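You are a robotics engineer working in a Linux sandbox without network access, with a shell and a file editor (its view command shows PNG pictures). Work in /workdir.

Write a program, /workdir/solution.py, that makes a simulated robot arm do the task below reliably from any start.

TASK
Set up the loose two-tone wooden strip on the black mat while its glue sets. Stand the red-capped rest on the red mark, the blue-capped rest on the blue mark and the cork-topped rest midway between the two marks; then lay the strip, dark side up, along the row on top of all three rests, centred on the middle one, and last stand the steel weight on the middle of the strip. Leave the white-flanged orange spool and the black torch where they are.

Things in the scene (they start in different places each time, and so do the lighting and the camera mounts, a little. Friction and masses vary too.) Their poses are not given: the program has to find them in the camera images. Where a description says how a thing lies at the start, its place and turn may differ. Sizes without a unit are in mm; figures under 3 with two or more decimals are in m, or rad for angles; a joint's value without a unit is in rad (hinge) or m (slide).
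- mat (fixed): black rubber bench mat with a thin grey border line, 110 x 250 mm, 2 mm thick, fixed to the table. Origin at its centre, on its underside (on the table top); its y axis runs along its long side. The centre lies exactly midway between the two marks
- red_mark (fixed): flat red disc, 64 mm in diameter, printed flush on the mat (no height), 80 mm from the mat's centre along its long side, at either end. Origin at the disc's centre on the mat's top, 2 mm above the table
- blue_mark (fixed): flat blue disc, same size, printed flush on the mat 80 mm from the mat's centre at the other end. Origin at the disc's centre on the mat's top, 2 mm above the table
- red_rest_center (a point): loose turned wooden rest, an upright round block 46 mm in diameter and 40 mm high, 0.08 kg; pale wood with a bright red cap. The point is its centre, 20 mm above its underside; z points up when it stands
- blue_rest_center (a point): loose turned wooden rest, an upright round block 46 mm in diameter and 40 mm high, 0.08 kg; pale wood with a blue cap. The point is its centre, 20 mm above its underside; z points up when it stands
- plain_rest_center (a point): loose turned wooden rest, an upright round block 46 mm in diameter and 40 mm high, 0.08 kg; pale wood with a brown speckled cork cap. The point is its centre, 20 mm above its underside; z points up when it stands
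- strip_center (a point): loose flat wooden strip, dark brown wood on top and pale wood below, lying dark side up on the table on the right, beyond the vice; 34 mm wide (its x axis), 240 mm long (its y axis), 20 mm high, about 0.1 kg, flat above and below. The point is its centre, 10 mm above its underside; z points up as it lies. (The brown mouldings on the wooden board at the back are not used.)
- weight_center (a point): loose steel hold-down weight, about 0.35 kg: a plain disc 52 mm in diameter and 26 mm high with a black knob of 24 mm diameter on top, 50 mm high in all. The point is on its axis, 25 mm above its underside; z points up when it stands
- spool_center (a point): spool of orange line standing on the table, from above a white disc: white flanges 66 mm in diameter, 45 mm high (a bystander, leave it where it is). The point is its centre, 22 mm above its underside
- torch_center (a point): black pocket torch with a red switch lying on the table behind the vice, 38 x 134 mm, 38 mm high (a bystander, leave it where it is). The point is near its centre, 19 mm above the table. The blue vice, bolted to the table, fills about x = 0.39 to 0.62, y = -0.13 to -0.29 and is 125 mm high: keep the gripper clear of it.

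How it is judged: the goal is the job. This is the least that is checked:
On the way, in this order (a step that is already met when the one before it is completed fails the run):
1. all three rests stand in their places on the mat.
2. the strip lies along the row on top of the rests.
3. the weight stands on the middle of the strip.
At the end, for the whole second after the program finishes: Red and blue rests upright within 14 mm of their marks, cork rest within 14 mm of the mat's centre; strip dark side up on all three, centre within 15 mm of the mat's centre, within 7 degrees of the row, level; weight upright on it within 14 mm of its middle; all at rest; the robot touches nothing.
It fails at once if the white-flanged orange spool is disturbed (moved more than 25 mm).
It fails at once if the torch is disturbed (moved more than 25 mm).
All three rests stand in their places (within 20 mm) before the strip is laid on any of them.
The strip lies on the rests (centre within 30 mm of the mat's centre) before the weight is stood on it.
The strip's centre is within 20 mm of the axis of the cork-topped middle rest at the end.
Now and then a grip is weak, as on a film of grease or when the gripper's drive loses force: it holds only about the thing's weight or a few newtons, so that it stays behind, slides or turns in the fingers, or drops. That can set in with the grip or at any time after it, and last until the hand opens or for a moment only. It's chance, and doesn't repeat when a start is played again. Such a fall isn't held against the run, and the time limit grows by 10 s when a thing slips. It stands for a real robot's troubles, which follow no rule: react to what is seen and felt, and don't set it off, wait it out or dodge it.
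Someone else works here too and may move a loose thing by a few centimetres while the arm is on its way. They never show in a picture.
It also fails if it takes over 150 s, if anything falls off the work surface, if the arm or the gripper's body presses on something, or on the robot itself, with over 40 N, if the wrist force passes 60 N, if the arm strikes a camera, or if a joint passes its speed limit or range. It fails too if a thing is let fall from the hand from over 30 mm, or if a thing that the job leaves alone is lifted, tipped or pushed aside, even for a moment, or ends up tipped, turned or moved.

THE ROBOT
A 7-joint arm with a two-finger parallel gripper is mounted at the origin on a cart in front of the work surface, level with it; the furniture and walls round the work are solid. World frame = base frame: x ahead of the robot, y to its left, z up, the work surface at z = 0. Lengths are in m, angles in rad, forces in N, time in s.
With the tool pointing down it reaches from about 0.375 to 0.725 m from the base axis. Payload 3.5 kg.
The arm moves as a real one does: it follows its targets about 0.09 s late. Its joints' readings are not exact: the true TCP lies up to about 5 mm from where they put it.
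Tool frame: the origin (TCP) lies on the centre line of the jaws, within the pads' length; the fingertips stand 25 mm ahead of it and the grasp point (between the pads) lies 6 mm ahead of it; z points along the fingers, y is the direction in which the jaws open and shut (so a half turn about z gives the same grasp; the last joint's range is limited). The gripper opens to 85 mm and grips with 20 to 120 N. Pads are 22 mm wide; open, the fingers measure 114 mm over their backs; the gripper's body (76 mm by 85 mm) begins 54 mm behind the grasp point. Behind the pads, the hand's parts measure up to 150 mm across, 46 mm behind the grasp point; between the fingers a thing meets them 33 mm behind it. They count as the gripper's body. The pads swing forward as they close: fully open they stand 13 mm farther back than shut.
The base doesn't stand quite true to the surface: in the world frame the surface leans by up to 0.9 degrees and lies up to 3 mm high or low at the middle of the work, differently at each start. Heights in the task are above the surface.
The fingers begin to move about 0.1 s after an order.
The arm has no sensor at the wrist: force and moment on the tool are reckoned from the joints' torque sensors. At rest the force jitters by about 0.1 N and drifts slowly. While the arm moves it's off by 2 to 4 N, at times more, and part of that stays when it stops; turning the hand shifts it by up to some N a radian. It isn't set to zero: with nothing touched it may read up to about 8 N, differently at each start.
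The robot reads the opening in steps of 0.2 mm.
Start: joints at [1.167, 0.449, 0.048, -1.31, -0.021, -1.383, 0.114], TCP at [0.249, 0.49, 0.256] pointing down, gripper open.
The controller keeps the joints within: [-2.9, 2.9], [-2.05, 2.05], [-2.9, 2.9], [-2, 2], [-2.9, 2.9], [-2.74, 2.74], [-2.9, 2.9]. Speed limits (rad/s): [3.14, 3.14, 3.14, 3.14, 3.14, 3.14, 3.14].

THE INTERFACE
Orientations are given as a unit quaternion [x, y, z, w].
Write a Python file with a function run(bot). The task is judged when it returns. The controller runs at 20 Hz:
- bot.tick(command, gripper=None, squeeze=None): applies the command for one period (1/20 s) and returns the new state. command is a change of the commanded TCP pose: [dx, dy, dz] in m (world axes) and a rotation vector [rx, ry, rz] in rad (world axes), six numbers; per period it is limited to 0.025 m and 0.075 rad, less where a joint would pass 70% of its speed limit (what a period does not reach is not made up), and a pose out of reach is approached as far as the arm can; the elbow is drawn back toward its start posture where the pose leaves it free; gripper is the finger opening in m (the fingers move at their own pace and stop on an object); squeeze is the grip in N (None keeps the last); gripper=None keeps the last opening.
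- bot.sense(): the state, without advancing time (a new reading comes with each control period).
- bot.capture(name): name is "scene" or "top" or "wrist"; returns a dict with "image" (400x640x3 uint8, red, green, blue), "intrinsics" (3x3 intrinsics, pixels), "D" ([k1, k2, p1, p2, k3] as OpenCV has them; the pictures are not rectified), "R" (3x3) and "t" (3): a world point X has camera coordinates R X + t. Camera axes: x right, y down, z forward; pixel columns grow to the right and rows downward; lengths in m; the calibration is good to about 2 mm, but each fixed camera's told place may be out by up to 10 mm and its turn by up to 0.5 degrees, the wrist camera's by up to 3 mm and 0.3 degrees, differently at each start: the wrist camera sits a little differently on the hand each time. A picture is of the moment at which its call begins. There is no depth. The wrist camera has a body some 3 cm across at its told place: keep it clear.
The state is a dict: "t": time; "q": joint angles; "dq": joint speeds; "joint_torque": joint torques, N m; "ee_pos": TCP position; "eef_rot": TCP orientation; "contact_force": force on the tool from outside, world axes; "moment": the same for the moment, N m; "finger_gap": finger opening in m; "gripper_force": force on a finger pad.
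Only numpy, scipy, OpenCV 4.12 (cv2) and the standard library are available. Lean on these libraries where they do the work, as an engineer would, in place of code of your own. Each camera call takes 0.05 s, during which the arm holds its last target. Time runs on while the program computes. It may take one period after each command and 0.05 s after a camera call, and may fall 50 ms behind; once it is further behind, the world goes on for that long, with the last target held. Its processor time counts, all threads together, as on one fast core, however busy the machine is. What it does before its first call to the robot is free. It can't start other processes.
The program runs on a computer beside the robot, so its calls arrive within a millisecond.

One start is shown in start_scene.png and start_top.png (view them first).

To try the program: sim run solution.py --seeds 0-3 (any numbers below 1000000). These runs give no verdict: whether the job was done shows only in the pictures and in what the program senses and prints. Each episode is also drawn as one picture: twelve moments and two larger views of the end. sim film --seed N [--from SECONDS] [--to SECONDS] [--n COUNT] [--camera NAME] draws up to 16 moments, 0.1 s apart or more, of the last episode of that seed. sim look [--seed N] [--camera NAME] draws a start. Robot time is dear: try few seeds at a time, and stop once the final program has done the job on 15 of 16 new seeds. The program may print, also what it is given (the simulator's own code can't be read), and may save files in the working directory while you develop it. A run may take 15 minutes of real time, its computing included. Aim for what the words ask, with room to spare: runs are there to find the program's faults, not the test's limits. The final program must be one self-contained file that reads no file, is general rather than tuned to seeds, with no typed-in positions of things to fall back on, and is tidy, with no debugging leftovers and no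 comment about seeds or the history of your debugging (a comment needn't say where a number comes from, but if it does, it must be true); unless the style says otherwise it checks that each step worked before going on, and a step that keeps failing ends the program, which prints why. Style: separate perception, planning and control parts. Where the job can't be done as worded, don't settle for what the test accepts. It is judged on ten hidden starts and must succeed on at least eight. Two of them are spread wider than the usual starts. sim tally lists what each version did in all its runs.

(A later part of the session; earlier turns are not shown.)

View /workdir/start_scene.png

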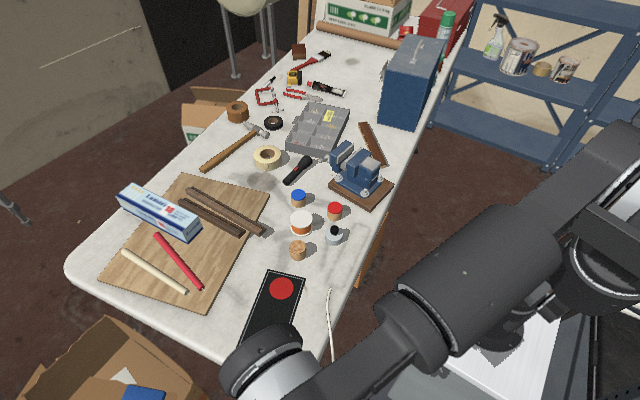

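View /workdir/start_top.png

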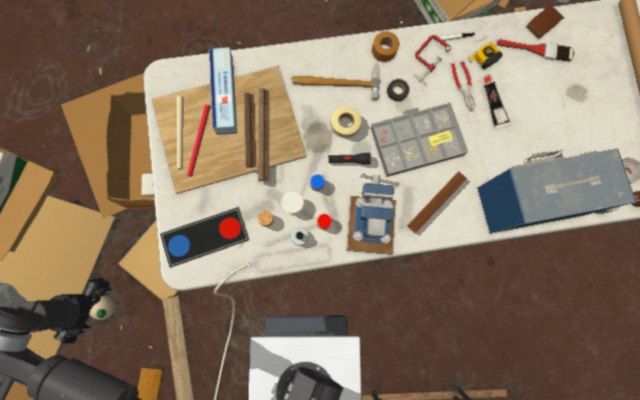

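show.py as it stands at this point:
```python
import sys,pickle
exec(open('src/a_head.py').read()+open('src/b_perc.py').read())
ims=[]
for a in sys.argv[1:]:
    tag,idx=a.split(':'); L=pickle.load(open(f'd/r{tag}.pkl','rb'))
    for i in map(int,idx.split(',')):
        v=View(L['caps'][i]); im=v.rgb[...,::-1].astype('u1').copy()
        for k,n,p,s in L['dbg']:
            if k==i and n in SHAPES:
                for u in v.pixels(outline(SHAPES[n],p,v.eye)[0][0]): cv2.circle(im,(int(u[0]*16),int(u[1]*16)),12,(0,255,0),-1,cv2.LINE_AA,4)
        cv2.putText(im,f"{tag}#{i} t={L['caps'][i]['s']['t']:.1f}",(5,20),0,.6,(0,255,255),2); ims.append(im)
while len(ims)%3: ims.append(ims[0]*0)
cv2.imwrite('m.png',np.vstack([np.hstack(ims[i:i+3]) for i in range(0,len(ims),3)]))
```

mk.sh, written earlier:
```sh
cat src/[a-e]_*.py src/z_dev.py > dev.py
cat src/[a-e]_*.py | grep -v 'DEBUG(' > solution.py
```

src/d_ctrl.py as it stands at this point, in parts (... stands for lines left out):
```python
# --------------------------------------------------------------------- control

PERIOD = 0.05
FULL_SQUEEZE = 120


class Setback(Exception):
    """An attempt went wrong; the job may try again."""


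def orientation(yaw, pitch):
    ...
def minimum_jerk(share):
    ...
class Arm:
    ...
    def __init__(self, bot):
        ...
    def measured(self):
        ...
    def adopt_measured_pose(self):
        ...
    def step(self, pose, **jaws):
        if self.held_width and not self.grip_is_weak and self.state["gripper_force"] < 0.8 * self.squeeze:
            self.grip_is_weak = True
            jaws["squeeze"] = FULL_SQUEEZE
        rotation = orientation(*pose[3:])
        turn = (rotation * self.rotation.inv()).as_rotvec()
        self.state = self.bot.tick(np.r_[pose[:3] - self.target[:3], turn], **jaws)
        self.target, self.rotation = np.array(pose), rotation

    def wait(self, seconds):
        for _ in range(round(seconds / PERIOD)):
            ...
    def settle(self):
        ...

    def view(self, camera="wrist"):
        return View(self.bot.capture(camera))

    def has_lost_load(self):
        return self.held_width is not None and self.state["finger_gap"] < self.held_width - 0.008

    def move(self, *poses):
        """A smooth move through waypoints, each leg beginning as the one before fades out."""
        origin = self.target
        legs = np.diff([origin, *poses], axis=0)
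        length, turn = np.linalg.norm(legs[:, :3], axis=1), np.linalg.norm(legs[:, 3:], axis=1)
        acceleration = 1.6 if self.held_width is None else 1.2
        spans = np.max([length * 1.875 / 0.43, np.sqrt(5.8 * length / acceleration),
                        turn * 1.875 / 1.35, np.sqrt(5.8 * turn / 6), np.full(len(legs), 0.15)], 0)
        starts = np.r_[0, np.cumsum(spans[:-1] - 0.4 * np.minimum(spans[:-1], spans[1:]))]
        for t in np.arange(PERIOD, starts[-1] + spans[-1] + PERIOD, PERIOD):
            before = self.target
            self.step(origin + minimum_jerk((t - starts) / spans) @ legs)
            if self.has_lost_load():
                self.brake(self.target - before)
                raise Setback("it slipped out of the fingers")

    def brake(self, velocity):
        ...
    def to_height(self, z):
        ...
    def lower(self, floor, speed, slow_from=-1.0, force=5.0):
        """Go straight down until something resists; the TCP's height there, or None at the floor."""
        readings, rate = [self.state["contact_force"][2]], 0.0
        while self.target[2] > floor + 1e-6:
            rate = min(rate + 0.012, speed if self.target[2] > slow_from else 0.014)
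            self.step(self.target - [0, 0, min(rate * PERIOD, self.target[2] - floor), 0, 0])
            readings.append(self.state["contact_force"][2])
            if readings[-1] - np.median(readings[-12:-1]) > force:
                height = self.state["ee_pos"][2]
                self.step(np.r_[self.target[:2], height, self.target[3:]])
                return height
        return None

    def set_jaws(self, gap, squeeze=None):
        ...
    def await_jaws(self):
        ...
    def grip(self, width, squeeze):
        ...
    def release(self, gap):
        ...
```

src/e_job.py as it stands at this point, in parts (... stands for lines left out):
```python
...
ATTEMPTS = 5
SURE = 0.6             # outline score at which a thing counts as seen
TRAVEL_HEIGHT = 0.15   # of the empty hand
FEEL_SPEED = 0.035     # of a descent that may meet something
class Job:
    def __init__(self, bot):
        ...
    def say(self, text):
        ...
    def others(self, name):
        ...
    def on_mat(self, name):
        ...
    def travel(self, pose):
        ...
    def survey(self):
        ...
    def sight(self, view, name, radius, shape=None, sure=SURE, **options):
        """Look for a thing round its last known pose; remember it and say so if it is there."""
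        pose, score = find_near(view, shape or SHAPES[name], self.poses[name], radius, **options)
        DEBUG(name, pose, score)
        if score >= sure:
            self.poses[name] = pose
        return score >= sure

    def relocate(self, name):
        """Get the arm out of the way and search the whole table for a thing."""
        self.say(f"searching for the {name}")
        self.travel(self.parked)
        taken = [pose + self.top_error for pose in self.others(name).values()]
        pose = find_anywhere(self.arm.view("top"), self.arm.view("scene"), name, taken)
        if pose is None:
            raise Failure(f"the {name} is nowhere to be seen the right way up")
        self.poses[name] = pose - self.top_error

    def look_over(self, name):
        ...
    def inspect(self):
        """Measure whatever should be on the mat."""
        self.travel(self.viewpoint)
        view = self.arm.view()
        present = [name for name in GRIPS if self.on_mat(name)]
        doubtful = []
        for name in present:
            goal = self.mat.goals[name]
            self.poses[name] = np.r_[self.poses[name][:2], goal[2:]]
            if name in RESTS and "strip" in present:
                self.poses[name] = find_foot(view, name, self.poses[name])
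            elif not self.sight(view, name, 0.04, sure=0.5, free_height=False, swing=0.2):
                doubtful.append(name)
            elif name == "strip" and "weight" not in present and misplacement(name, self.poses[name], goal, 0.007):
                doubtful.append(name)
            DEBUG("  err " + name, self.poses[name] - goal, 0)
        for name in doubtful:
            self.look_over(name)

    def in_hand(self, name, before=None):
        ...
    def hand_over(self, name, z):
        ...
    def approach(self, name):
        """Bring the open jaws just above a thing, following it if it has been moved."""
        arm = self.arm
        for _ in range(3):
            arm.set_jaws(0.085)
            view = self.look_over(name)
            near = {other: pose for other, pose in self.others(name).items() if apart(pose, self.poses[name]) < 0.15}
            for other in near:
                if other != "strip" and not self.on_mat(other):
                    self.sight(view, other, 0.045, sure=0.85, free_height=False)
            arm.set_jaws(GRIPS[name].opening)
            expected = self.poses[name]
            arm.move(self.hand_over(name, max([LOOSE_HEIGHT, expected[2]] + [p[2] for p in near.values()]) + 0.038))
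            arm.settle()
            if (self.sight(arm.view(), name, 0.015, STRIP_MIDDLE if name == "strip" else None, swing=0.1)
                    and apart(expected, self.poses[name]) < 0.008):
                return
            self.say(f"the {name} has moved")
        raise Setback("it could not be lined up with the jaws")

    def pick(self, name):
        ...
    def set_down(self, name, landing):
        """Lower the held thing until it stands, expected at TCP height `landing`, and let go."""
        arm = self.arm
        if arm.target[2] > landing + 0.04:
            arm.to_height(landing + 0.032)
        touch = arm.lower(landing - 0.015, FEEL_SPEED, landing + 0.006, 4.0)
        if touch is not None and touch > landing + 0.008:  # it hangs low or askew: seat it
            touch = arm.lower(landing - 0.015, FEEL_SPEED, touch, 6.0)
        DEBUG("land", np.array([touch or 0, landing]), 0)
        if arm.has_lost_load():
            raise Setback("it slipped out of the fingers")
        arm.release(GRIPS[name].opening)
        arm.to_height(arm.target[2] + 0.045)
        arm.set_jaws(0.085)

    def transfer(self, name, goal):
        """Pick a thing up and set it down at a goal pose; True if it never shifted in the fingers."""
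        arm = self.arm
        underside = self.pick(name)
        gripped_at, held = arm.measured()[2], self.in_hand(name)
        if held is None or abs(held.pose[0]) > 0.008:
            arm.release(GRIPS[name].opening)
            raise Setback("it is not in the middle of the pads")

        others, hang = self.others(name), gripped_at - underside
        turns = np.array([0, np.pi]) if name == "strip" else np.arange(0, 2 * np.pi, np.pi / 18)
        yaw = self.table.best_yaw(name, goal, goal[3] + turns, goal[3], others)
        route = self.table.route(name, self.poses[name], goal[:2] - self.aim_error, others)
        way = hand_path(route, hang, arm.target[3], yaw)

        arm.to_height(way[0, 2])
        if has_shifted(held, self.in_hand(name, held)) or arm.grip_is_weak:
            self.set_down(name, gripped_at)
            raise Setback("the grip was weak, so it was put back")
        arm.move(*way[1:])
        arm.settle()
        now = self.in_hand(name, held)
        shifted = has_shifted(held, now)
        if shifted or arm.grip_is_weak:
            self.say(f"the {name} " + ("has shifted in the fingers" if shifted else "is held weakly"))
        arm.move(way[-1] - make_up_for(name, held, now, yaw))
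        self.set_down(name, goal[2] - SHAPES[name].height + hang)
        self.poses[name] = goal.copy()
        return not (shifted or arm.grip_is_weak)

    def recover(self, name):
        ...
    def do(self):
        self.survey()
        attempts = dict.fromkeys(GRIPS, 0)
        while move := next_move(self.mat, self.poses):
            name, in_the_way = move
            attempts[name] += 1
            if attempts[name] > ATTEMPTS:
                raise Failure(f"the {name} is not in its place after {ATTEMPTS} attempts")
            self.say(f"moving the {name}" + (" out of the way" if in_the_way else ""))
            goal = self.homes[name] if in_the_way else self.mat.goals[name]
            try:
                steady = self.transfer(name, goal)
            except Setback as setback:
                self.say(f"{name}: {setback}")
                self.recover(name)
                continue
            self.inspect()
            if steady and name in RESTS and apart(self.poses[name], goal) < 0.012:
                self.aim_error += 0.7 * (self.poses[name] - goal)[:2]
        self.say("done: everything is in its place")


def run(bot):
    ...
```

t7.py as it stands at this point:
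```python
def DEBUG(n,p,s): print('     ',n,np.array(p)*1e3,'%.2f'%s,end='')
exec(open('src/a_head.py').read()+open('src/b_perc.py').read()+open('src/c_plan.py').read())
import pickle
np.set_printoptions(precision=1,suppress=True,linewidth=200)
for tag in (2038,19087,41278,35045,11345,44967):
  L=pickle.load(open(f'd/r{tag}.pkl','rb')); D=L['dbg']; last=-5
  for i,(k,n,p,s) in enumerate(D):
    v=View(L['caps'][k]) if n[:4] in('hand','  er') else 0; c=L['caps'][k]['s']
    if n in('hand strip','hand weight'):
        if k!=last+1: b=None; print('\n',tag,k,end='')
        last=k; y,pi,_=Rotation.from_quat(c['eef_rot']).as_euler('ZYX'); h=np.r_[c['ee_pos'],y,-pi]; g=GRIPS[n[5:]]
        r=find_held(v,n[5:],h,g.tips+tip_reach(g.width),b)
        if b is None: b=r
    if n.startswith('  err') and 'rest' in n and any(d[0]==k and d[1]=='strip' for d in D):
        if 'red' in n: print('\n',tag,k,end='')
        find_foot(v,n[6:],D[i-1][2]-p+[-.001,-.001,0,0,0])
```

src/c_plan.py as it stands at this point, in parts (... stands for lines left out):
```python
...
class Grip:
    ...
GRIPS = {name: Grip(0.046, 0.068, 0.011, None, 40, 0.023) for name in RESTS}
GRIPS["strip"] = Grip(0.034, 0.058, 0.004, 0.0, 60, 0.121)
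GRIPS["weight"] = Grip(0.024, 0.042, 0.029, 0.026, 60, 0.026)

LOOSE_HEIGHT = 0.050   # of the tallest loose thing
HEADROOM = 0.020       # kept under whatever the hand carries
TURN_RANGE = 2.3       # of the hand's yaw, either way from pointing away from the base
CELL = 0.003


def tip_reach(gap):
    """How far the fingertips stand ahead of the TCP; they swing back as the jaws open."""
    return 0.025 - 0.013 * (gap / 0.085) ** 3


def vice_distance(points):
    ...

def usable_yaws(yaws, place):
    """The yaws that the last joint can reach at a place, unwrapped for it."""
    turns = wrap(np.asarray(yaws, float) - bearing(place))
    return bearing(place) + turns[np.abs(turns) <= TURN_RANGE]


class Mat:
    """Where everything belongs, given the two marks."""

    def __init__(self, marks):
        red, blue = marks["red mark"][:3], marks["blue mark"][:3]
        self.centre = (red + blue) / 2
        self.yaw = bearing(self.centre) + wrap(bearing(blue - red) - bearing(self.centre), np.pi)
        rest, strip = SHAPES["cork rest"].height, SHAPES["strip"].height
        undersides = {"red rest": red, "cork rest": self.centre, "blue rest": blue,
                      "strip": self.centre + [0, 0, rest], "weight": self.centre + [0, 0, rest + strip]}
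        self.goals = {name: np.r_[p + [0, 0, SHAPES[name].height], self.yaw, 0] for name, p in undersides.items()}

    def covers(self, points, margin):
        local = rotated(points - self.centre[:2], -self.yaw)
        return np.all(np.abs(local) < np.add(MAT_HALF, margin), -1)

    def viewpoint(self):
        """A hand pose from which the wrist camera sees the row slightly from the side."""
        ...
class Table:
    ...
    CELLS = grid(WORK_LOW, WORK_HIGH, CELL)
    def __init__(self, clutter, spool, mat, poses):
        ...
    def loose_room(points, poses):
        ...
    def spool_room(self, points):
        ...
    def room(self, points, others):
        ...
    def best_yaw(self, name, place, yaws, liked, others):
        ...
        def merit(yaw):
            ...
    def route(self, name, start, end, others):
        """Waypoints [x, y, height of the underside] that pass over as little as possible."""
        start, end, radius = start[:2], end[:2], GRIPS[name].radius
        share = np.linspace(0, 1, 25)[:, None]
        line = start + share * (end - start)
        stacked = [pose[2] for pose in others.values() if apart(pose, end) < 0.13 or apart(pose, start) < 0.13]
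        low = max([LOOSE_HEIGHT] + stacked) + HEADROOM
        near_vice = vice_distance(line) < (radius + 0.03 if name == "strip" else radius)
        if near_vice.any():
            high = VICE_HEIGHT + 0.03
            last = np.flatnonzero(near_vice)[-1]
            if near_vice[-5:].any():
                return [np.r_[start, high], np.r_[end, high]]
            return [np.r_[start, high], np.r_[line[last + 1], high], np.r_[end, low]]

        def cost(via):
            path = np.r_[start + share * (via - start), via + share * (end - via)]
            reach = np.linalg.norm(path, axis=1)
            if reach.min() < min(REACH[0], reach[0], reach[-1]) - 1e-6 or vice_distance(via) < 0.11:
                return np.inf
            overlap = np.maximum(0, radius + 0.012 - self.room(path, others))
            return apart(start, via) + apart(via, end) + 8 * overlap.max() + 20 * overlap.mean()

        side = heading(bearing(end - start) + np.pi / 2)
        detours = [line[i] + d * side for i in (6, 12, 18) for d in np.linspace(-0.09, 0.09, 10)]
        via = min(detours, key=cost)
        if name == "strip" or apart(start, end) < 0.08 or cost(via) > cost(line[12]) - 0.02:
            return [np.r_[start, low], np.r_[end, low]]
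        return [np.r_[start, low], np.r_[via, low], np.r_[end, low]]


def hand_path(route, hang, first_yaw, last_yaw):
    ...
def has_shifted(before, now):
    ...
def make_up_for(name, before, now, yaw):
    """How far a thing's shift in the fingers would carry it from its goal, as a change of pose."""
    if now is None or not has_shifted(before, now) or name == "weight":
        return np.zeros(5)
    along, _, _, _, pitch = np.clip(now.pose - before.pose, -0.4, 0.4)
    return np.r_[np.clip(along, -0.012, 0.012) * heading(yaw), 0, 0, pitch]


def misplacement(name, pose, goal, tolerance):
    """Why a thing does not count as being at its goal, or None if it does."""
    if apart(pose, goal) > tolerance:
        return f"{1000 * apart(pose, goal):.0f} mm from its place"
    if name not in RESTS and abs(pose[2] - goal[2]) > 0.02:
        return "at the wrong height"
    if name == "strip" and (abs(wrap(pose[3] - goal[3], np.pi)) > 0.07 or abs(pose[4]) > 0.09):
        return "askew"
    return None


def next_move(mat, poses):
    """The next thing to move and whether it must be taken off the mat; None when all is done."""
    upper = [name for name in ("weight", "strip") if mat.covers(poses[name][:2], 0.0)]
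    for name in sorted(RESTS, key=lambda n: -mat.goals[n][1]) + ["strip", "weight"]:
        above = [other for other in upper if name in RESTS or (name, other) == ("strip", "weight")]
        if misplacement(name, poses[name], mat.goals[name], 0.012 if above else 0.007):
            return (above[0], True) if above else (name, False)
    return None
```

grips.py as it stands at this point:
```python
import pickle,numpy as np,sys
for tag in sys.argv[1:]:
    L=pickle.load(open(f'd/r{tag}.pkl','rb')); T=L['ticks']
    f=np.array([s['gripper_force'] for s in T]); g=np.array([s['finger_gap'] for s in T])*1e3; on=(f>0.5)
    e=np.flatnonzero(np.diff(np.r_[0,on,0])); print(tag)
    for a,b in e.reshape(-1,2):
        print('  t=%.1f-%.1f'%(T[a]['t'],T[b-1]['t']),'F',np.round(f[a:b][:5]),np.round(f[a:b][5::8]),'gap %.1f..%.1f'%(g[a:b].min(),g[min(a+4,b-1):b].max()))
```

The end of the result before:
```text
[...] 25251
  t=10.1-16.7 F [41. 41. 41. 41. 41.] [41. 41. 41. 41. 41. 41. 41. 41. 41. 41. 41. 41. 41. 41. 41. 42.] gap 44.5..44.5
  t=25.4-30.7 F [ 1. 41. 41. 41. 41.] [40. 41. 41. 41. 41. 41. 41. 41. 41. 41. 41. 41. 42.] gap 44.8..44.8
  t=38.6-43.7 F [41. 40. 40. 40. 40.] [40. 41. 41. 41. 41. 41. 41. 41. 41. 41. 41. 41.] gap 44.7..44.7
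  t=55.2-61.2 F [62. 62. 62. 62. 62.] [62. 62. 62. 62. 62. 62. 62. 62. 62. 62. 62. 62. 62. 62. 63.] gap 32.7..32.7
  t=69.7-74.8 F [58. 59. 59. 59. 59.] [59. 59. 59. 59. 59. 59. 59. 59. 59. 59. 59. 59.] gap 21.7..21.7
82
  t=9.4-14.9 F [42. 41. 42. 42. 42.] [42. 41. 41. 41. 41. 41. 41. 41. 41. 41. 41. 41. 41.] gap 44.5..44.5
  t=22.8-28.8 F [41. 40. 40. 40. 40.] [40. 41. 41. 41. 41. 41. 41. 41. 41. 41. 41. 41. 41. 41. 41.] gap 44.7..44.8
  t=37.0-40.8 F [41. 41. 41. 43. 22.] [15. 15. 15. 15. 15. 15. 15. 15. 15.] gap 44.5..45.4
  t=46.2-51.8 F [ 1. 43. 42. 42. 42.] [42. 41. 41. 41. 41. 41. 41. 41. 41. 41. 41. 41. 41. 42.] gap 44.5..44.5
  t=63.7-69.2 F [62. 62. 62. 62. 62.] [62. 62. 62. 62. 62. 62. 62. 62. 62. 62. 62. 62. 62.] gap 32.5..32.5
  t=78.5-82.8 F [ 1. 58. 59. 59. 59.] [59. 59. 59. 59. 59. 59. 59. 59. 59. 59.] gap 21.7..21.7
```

```bash
cd /workdir; cat > fin.py <<'E'
import sys,re
for f in sys.argv[1:]:
  for blk in re.split(r'(?m)^(?=seed \d+:)',open(f).read())[1:]:
    L=blk.splitlines(); errs={}
    for l in L:
        m=re.search(r'err (\w+)(?: rest)? \[(.*)\]',l)
        if m: v=[float(x) for x in m[2].split()]; errs[m[1]]='%s %.1f'%(m[1],(v[0]**2+v[1]**2)**.5)+(' (%.1fdeg)'%(v[3]*.0573) if m[1]=='strip' else '')
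    mer=[float(x) for x in re.findall(r'merit \[(.*?)\]',blk)]
    sc=[float(x) for x in re.findall(r'#\d+ (?:\w+ rest|strip|weight) \[.*\] ([\d.]+)',blk)]
    print(L[0][:26],'|',', '.join(errs.values()),'| min merit',min(mer),'min score',sorted(sc)[:3],'|',[l for l in L if 'done:' in l or 'stopped' in l][-1].strip()[:30])
E
python3 fin.py log_10-15.txt; ls -t pics | head -6; grep -A14 '32.3 s  moving the blue' log_10-15.txt
```

```text
seed 10: ran (76.79 s, 3.3 | blue 5.2, cork 4.3, red 3.4, strip 4.2 (0.1deg), weight 2.9 | min merit 17.9 min score [0.26, 0.59, 0.84] | 75.2 s  done: everything is in
seed 11: ran (79.37 s, 3.3 | red 5.1, cork 0.6, blue 1.7, strip 1.7 (-0.2deg), weight 2.0 | min merit 17.6 min score [0.53, 0.83, 0.98] | 77.8 s  done: everything is in
seed 12: ran (79.16 s, 3.3 | blue 2.1, cork 1.9, red 1.4, strip 1.4 (-1.6deg), weight 2.4 | min merit 17.4 min score [0.45, 0.62, 0.64] | 77.6 s  done: everything is in
seed 13: ran (78.34 s, 3.2 | blue 4.0, cork 1.6, red 4.2, strip 6.3 (-0.2deg), weight 2.6 | min merit 16.5 min score [0.55, 0.56, 0.74] | 76.8 s  done: everything is in
seed 14: ran (79.51 s, 3.2 | red 3.6, cork 1.5, blue 2.4, strip 2.5 (-0.0deg), weight 2.7 | min merit 16.6 min score [0.58, 0.73, 0.92] | 78.0 s  done: everything is in
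seed 15: ran (87.55 s, 3.5 | red 5.1, cork 1.7, blue 0.9, strip 4.6 (-0.8deg), weight 2.1 | min merit 17.2 min score [0.65, 0.67, 0.94] | 86.0 s  done: everything is in
film_42_15.png
film_42_14.png
film_42_13.png
film_42_12.png
film_42_11.png
film_42_10.png
      32.3 s  moving the blue rest
              #14 yaw merit [45.] 0.00
              #15 blue rest [538.8  65.1  38.8   0.    0. ] 1.00
              #15 weight [464.5 -51.9  50.    0.    0. ] 1.00
              #15 yaw merit [45.] 0.00
              #16 blue rest [539.2  64.8  38.7   0.    0. ] 1.00
              #17 hand blue rest [1.7 1.2 6.8 0.  0. ] 1.00
              #17 yaw merit [45.] 0.00
              #18 still blue rest [100.] 0.99
              #18 land [20.7 33. ] 0.00
      41.5 s  blue rest: the grip was weak, so it was put back
      42.4 s  moving the blue rest
              #18 yaw merit [45.] 0.00
              #19 blue rest [538.5  66.   39.7   0.    0. ] 1.00
              #19 weight [464.5 -52.3  50.    0.    0. ] 1.00
```

View /workdir/pics/film_42_13.png

```bash
cd /workdir; grep -E 'seed|#[0-9]+ (\w+ rest|strip|weight) .* 0\.[0-7]' log_10-15.txt | grep -v drawn; python3 show.py 18754:32 29428:32 30577:32 21722:26,32 82:-1 2>&1 | tail -1;  python3 show.py 18754:-1 29428:-1 30577:-1 21722:-1 25251:-1 82:-1
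```

View /workdir/m.png

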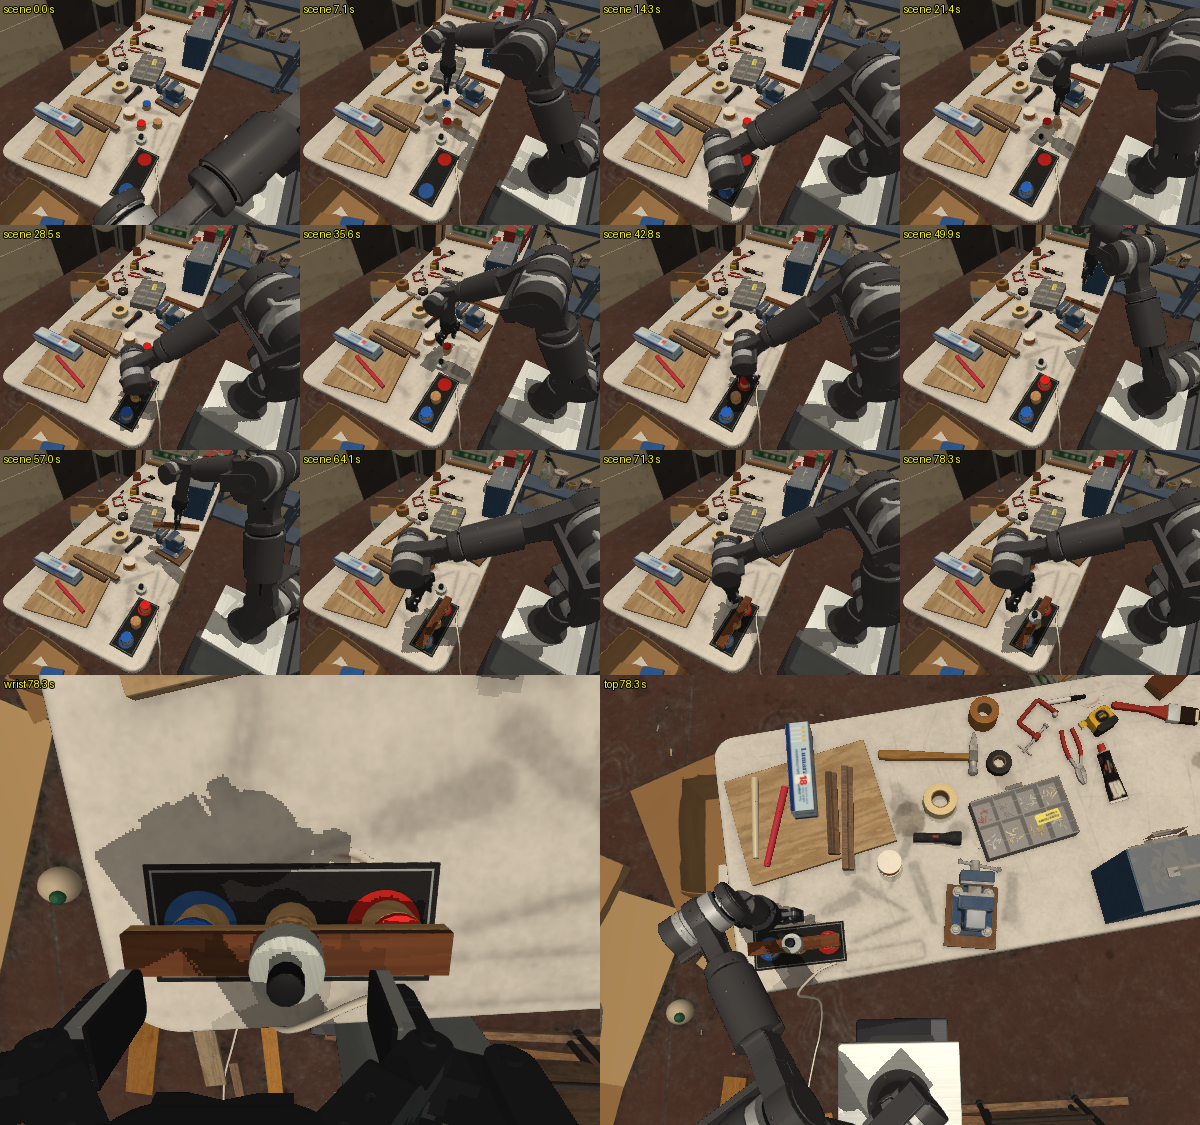

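```text
seed 10: ran (76.79 s, 3.34 s of it while the program computed)
              #3 weight [610.9 -30.3  50.    0.    0. ] 0.26
              #9 weight [634.5 -29.2  50.    0.    0. ] 0.59
seed 11: ran (79.37 s, 3.37 s of it while the program computed)
              #15 weight [461.8  41.   50.    0.    0. ] 0.53
seed 12: ran (79.16 s, 3.36 s of it while the program computed)
              #9 red rest [418.2 164.4  40.    0.    0. ] 0.45
              #9 weight [599.2  87.1  50.    0.    0. ] 0.62
              #32 strip [ 492.6  301.    59.8 1590.4   -0. ] 0.64
seed 13: ran (78.34 s, 3.29 s of it while the program computed)
              #3 cork rest [465.1 -14.6  40.    0.    0. ] 0.56
              #15 weight [482.3 106.6  50.    0.    0. ] 0.74
              #32 strip [ 410.   262.3   63.2 1664.1    0. ] 0.55
seed 14: ran (79.51 s, 3.26 s of it while the program computed)
              #26 strip [ 504.7  241.1   58.6 1993.2    0. ] 0.73
              #32 strip [ 504.7  241.1   58.6 1993.9   -0. ] 0.58
seed 15: ran (87.55 s, 3.5 s of it while the program computed)
              #30 strip [ 410.1  218.6   61.3 1563.5   -0. ] 0.67
              #36 strip [ 411.   218.6   61.3 1537.5    0. ] 0.65
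```

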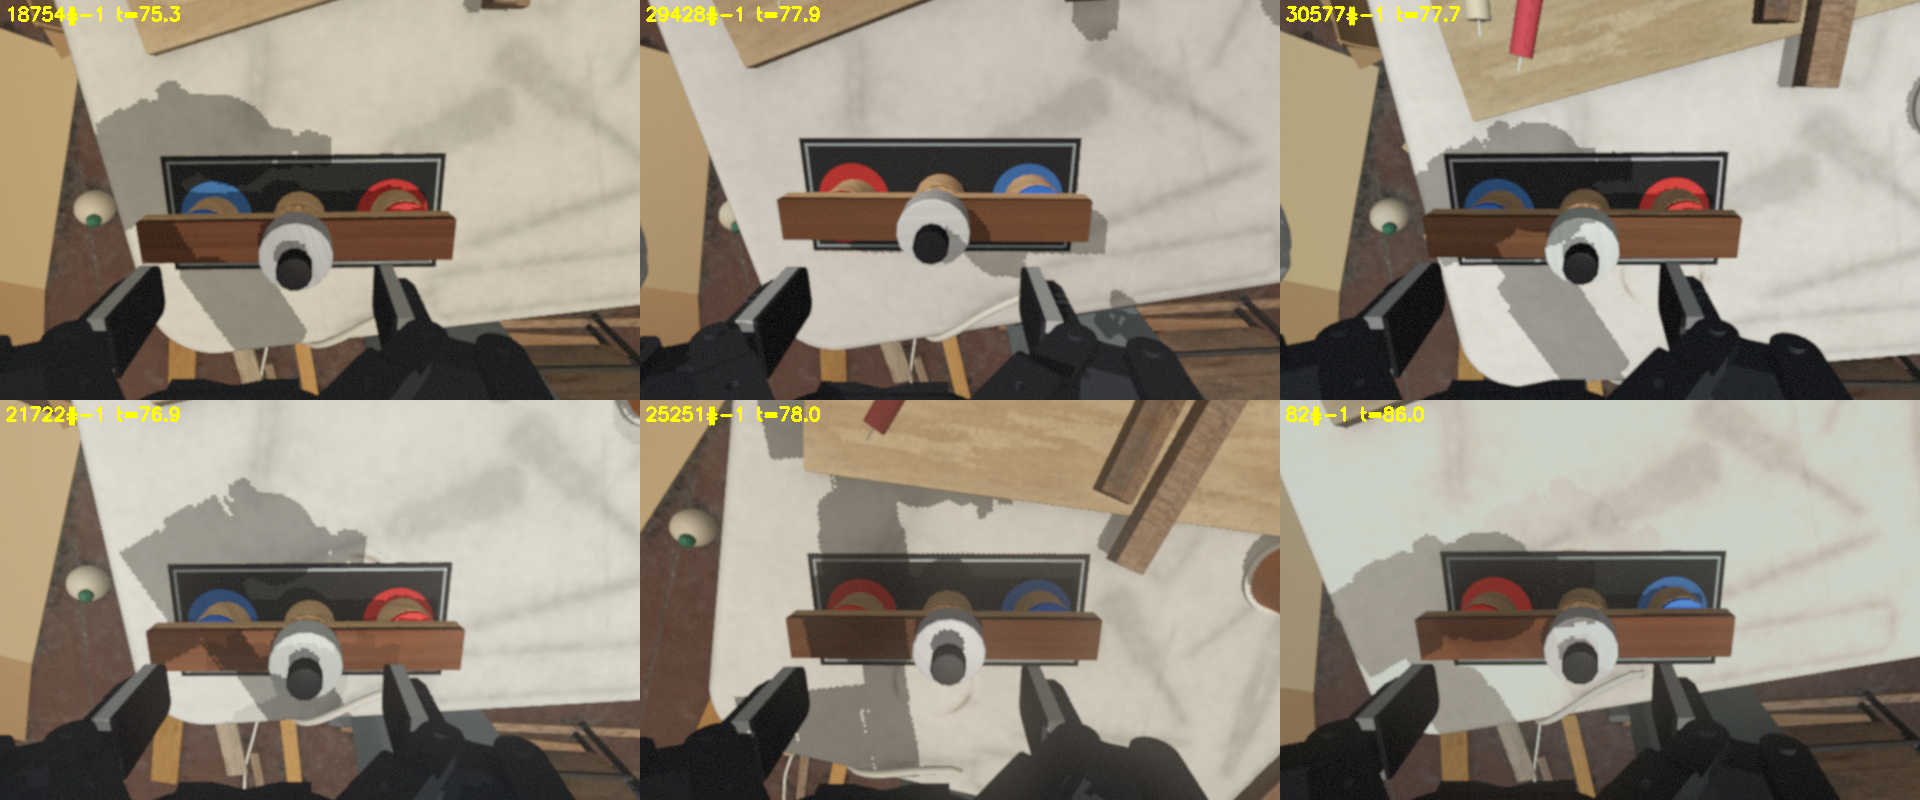

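```bash
cd /workdir; python3 - <<'E'
s=open('src/d_ctrl.py').read()
s=s.replace("FULL_SQUEEZE = 120\n","")
s=s.replace('''        if self.held_width and not self.grip_is_weak and self.state["gripper_force"] < 0.8 * self.squeeze:
            self.grip_is_weak = True
            jaws["squeeze"] = FULL_SQUEEZE
''','')
s=s.replace('''        self.target, self.rotation = np.array(pose), rotation
''','''        self.target, self.rotation = np.array(pose), rotation
        if self.held_width is not None and self.state["gripper_force"] < 0.8 * self.squeeze:
            self.grip_is_weak = True
''')
s=s.replace("def move(self, *poses):","def move(self, *poses, stop_if_weak=False):")
s=s.replace('''            if self.has_lost_load():
                self.brake(self.target - before)
                raise Setback("it slipped out of the fingers")
''','''            if self.has_lost_load() or stop_if_weak and self.grip_is_weak:
                self.brake(self.target - before)
                break
        self.check_load()
''')
s=s.replace('''    def move(''','''    def check_load(self):
        if self.has_lost_load():
            raise Setback("it slipped out of the fingers")

    def move(''')
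s=s.replace('''        readings, rate = [self.state["contact_force"][2]], 0.0
        while self.target[2] > floor + 1e-6:
''','''        readings, rate = [self.state["contact_force"][2]], 0.0
        while self.target[2] > floor + 1e-6:
            self.check_load()
''')
open('src/d_ctrl.py','w').write(s)

s=open('src/e_job.py').read()
s=s.replace('''        if arm.has_lost_load():
            raise Setback("it slipped out of the fingers")
''','')
s=s.replace('''        arm.to_height(way[0, 2])
        if has_shifted(held, self.in_hand(name, held)) or arm.grip_is_weak:
''','''        arm.move(np.r_[arm.target[:2], way[0, 2:]], stop_if_weak=True)
        if arm.grip_is_weak or has_shifted(held, self.in_hand(name, held)):
''')
s=s.replace('''            goal = self.mat.goals[name]
            self.poses[name] = np.r_''','''            goal = self.mat.goal(name, self.poses)
            self.poses[name] = np.r_''')
s=s.replace("else self.mat.goals[name]","else self.mat.goal(name, self.poses)")
s=s.replace('''            elif not self.sight(view, name, 0.04, sure=0.5, free_height=False, swing=0.2):
''','''            elif not self.sight(view, name, 0.04, sure=0.4 if name == "strip" else 0.7, free_height=False, swing=0.2):
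''')
s=s.replace("misplacement(name, self.poses[name], goal, 0.007)","misplacement(name, self.poses[name], goal)")
s=s.replace('''        for name in doubtful:
            self.look_over(name)
''','''        self.refresh_neighbours(view, self.mat.centre, 0.22)
        for name in doubtful:
            self.look_over(name)
''')
a=s.index('            near = {other'); b=s.index('            arm.set_jaws(GRIPS[name].opening)')
s=s[:a]+'''            self.refresh_neighbours(view, self.poses[name], 0.15, name)
'''+s[b:]
s=s.replace('''            arm.move(self.hand_over(name, max([LOOSE_HEIGHT, expected[2]] + [p[2] for p in near.values()]) + 0.038))
''','''            arm.move(self.hand_over(name, tallest_near(expected, self.poses) + 0.038))
''')
s=s.replace('''    def relocate(''','''    def refresh_neighbours(self, view, place, radius, but=None):
        """Update the round things that stand on the table near a place, where clearly seen."""
        for name, pose in self.others(but).items():
            if name != "strip" and apart(pose, place) < radius and not self.on_mat(name):
                self.sight(view, name, 0.045, sure=0.9, free_height=False)

    def relocate(''')
open('src/e_job.py','w').write(s)

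s=open('src/c_plan.py').read()
s=s.replace('''    def covers(''','''    def goal(self, name, poses):
        """The pose that a thing should have; the weight follows the strip as it really lies."""
        return np.r_[poses["strip"][:2], self.goals[name][2:]] if name == "weight" else self.goals[name].copy()

    def covers(''')
s=s.replace('''        stacked = [pose[2] for pose in others.values() if apart(pose, end) < 0.13 or apart(pose, start) < 0.13]
        low = max([LOOSE_HEIGHT] + stacked) + HEADROOM
''','''        low = max(tallest_near(place, others) for place in line) + HEADROOM
''')
s=s.replace('''class Mat:''','''def tallest_near(place, poses):
    return max([LOOSE_HEIGHT] + [pose[2] for pose in poses.values() if apart(pose, place) < 0.19])


class Mat:''')
s=s.replace("def misplacement(name, pose, goal, tolerance):","def misplacement(name, pose, goal, tolerance=TOLERANCE):")
s=s.replace("CELL = 0.003\n","TOLERANCE = 0.007      # beyond which a thing is set down again\nCOVERED_TOLERANCE = 0.012  # the same once something lies on it\nCELL = 0.003           # of the obstacle map\n")
a=s.index('    upper = [name')
s=s[:a]+'''    def order(rest):  # free places first, then the far ones, so that no rest passes over another
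        blocked = any(apart(poses[other], mat.goals[rest]) < 0.06 for other in RESTS if other != rest)
        return blocked, -mat.goals[rest][1]

    upper = [name for name in ("weight", "strip") if mat.covers(poses[name][:2], 0.0)]
    for name in sorted(RESTS, key=order) + ["strip", "weight"]:
        above = [other for other in upper if name in RESTS or (name, other) == ("strip", "weight")]
        if misplacement(name, poses[name], mat.goal(name, poses), COVERED_TOLERANCE if above else TOLERANCE):
            return (above[0], True) if above else (name, False)
    return None


'''
open('src/c_plan.py','w').write(s)
E
cat > src/z_inj.py <<'E'

PLAN=__PLAN__
class Inj(Spy):
    n=0; since=None; opened=0
    def tick(s,c,**k):
        st=s.b.sense()
        if st['gripper_force']>25 and s.since is None: s.n+=1; s.since=st['ee_pos'].copy()
        if st['gripper_force']<1 and not s.opened: s.since=None
        if s.opened:
            s.opened-=1
            if not s.opened and 'gripper' not in k: k['gripper']=0.0
        elif s.since is not None and s.n in PLAN and np.linalg.norm(st['ee_pos']-s.since)>PLAN[s.n]:
            del PLAN[s.n]; k['gripper']=st['finger_gap']+0.005; s.opened=5; print('    INJECT',st['t'],st['ee_pos']*1e3)
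        return Spy.tick(s,c,**k)
def run(bot):
    tag='%d'%(abs(bot.sense()['contact_force'][0])*1e4); print('tag',tag)
    try: _run(Inj(bot))
    finally: pickle.dump(LOG,open(f'd/r{tag}.pkl','wb'))
E
cat > inj.sh <<'E'
sh mk.sh; (cat dev.py; sed "s/__PLAN__/$2/" src/z_inj.py) > inj.py; sim run inj.py --seeds $1 > logi_$1.txt; grep -vE '^ +#' logi_$1.txt | grep -v printed:
E
sh inj.sh 16 '{1:0.17,4:0.09,6:0.08,8:0.16}'; sh inj.sh 17 '{2:0.15,5:0.47,7:0.12}'
```

```text
seed 16: ran (73.56 s, 2.31 s of it while the program computed)
  peaks (forces smoothed over 0.04 s; joint_speed as a share of its limit): {'wrist_N': 16.85, 'joint_speed': 0.66}; upsets: ['red_rest was moved 20 mm at 4.6 s']
    tag 26796
       3.8 s  moving the blue rest
        INJECT 10.55 [433.5 258.7 104.9]
      11.2 s  blue rest: it slipped out of the fingers
      12.5 s  moving the blue rest
      24.0 s  moving the cork rest
      38.4 s  moving the red rest
        INJECT 44.8083 [469.1  10.5 104.4]
      45.5 s  red rest: it slipped out of the fingers
      46.8 s  moving the red rest
      48.7 s  the red rest has moved
      53.5 s  red rest: the jaws closed to 0 mm
      54.7 s  moving the red rest
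      59.4 s  red rest: the jaws closed to 0 mm
      60.6 s  moving the red rest
      65.2 s  red rest: the jaws closed to 0 mm
      66.4 s  moving the red rest
      71.1 s  red rest: the jaws closed to 0 mm
    stopped: the red rest is not in its place after 5 attempts
seed 16 drawn, picture: /workdir/pics/film_43_16.png
1 run
seed 17: ran (34.46 s, 2.26 s of it while the program computed)
  peaks (forces smoothed over 0.04 s; joint_speed as a share of its limit): {'wrist_N': 16.57, 'joint_speed': 0.53}
    tag 42196
       3.6 s  moving the red rest
      18.4 s  moving the cork rest
        INJECT 24.8667 [409.8  90.6 105.7]
      25.5 s  cork rest: it slipped out of the fingers
      26.8 s  moving the cork rest
      27.3 s  searching for the cork rest
    stopped: the wrist camera cannot find the cork rest
seed 17 drawn, picture: /workdir/pics/film_44_17.png
1 run
```

```bash
cd /workdir; grep -A22 'INJECT 44' logi_16.txt; grep -A22 'INJECT' logi_17.txt;  python3 show.py 26796:8,20,21,22,23,24 42196:13,14,16
```

View /workdir/m.png

```text
        INJECT 44.8083 [469.1  10.5 104.4]
      45.5 s  red rest: it slipped out of the fingers
      46.8 s  moving the red rest
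              #22 yaw merit [45.] 0.00
              #23 red rest [457.6 231.3  84.7   0.    0. ] 1.00
              #23 yaw merit [45.] 0.00
              #24 red rest [462.4 248.8  77.7   0.    0. ] 1.00
      48.7 s  the red rest has moved
              #24 yaw merit [45.] 0.00
              #25 red rest [463.8 254.6 100.1   0.    0. ] 1.00
              #25 yaw merit [44.7] 0.00
              #26 red rest [460.5 256.8  83.9   0.    0. ] 1.00
      53.5 s  red rest: the jaws closed to 0 mm
      54.7 s  moving the red rest
              #26 yaw merit [44.9] 0.00
              #27 red rest [459.3 257.4 102.    0.    0. ] 1.00
              #27 yaw merit [44.9] 0.00
              #28 red rest [459.1 257.5  83.2   0.    0. ] 1.00
      59.4 s  red rest: the jaws closed to 0 mm
      60.6 s  moving the red rest
              #28 yaw merit [44.9] 0.00
              #29 red rest [458.9 257.6 101.9   0.    0. ] 1.00
              #29 yaw merit [44.9] 0.00
        INJECT 24.8667 [409.8  90.6 105.7]
      25.5 s  cork rest: it slipped out of the fingers
      26.8 s  moving the cork rest
              #12 yaw merit [45.] 0.00
              #13 cork rest [419.2 322.8  40.    0.    0. ] 0.02
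      27.3 s  searching for the cork rest
              #15 any cork rest [126.2] 0.00
              #15 yaw merit [-0.] 0.00
              #16 cork rest [ 356. -203.   53.    0.    0.] 0.31
    stopped: the wrist camera cannot find the cork rest
seed 17 drawn, picture: /workdir/pics/film_44_17.png
1 run
```

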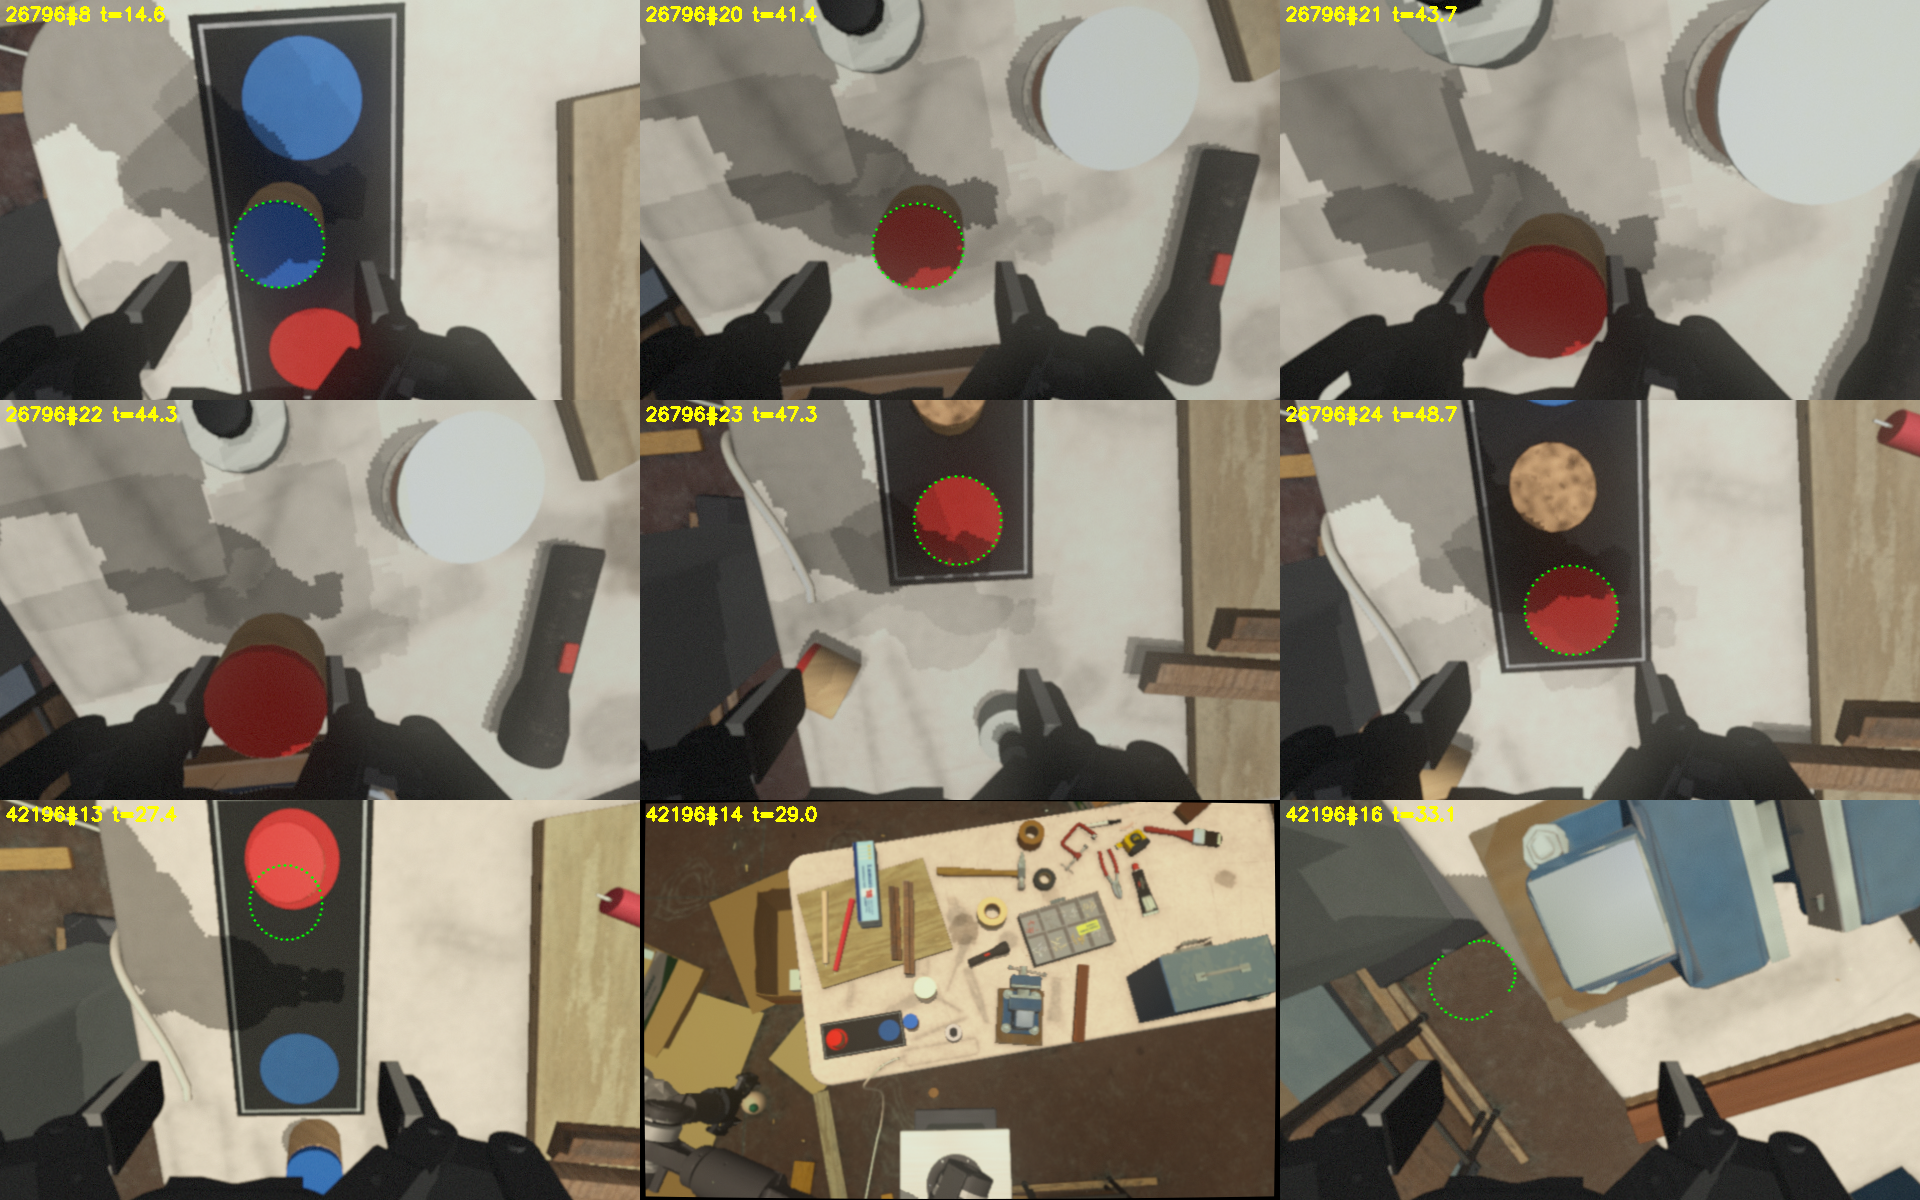

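```bash
cd /workdir; sim film --seed 17 --from 24.8 --to 26.3 --n 12 --camera wrist; sim film --seed 16 --from 44.7 --to 45.9 --n 12 --camera wrist; python3 - <<'E'
import pickle,numpy as np
np.set_printoptions(precision=2,suppress=True)
for tag,t0 in((42196,24.7),(26796,44.6)):
  T=pickle.load(open(f'd/r{tag}.pkl','rb'))['ticks']
  for a,s in zip(T,T[1:]):
    if t0<s['t']<t0+.9: print(round(s['t'],2),s['ee_pos'],(s['ee_pos']-a['ee_pos'])*20,round(s['finger_gap']*1e3,1),round(s['gripper_force'],1))
E
```

```text
picture: /workdir/pics/part_0_17.png
picture: /workdir/pics/part_1_16.png
24.72 [0.45 0.06 0.11] [-0.26  0.23  0.  ] 44.5 40.9
24.77 [0.43 0.07 0.11] [-0.26  0.24  0.  ] 44.5 40.9
24.82 [0.42 0.08 0.11] [-0.26  0.23  0.  ] 44.5 40.9
24.87 [0.41 0.09 0.11] [-0.2  0.2  0. ] 44.5 40.9
24.92 [0.4  0.1  0.11] [-0.15  0.21  0.  ] 44.5 40.9
24.97 [0.4  0.11 0.11] [-0.1   0.22  0.  ] 44.5 40.9
25.02 [0.4  0.12 0.11] [-0.05  0.24 -0.  ] 49.1 0.0
25.07 [0.4  0.14 0.11] [0.01 0.26 0.01] 49.6 0.0
25.12 [0.4  0.15 0.11] [0.05 0.28 0.01] 49.6 0.0
25.17 [0.4  0.17 0.11] [0.08 0.31 0.  ] 49.6 0.0
25.22 [0.41 0.18 0.11] [0.09 0.32 0.  ] 49.6 0.0
25.27 [0.41 0.2  0.11] [0.09 0.33 0.  ] 43.6 0.0
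25.32 [0.42 0.22 0.11] [ 0.09  0.33 -0.  ] 36.3 0.0
25.37 [0.42 0.23 0.11] [ 0.1   0.31 -0.  ] 28.7 0.0
25.42 [0.42 0.24 0.11] [ 0.06  0.25 -0.  ] 21.3 0.0
25.47 [0.43 0.25 0.11] [ 0.05  0.2  -0.  ] 13.7 0.0
25.52 [0.43 0.26 0.11] [ 0.04  0.14 -0.  ] 6.2 0.0
25.57 [0.43 0.27 0.11] [ 0.02  0.09 -0.  ] 0.5 0.0
44.61 [ 0.5  -0.03  0.1 ] [-0.11  0.13 -0.  ] 44.4 41.0
44.66 [ 0.5  -0.02  0.1 ] [-0.14  0.17  0.  ] 44.4 41.0
44.71 [ 0.49 -0.01  0.1 ] [-0.17  0.21  0.  ] 44.4 41.0
44.76 [ 0.48 -0.    0.1 ] [-0.19  0.23  0.  ] 44.4 41.0
44.81 [0.47 0.01 0.1 ] [-0.2   0.25  0.  ] 44.4 41.0
44.86 [0.46 0.02 0.1 ] [-0.21  0.25  0.  ] 44.4 41.0
44.91 [0.45 0.04 0.1 ] [-0.21  0.25  0.  ] 44.4 41.0
44.96 [0.44 0.05 0.1 ] [-0.19  0.26  0.  ] 48.9 0.0
45.01 [0.43 0.06 0.1 ] [-0.14  0.23  0.  ] 49.4 0.0
45.06 [0.43 0.07 0.1 ] [-0.09  0.23  0.  ] 49.4 0.0
45.11 [0.43 0.08 0.1 ] [-0.04  0.24 -0.  ] 49.4 0.0
45.16 [0.43 0.1  0.11] [-0.01  0.25  0.  ] 49.4 0.0
45.21 [0.43 0.11 0.11] [0.05 0.27 0.01] 43.5 0.0
45.26 [0.43 0.12 0.11] [0.07 0.28 0.  ] 36.2 0.0
45.31 [0.44 0.14 0.11] [0.08 0.29 0.  ] 28.6 0.0
45.36 [0.44 0.15 0.11] [ 0.08  0.29 -0.  ] 21.1 0.0
45.41 [0.44 0.17 0.11] [ 0.07  0.26 -0.  ] 13.5 0.0
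45.46 [0.44 0.17 0.11] [ 0.04  0.16 -0.  ] 6.1 0.0
```

View /workdir/pics/part_0_17.png

View /workdir/pics/part_1_16.png

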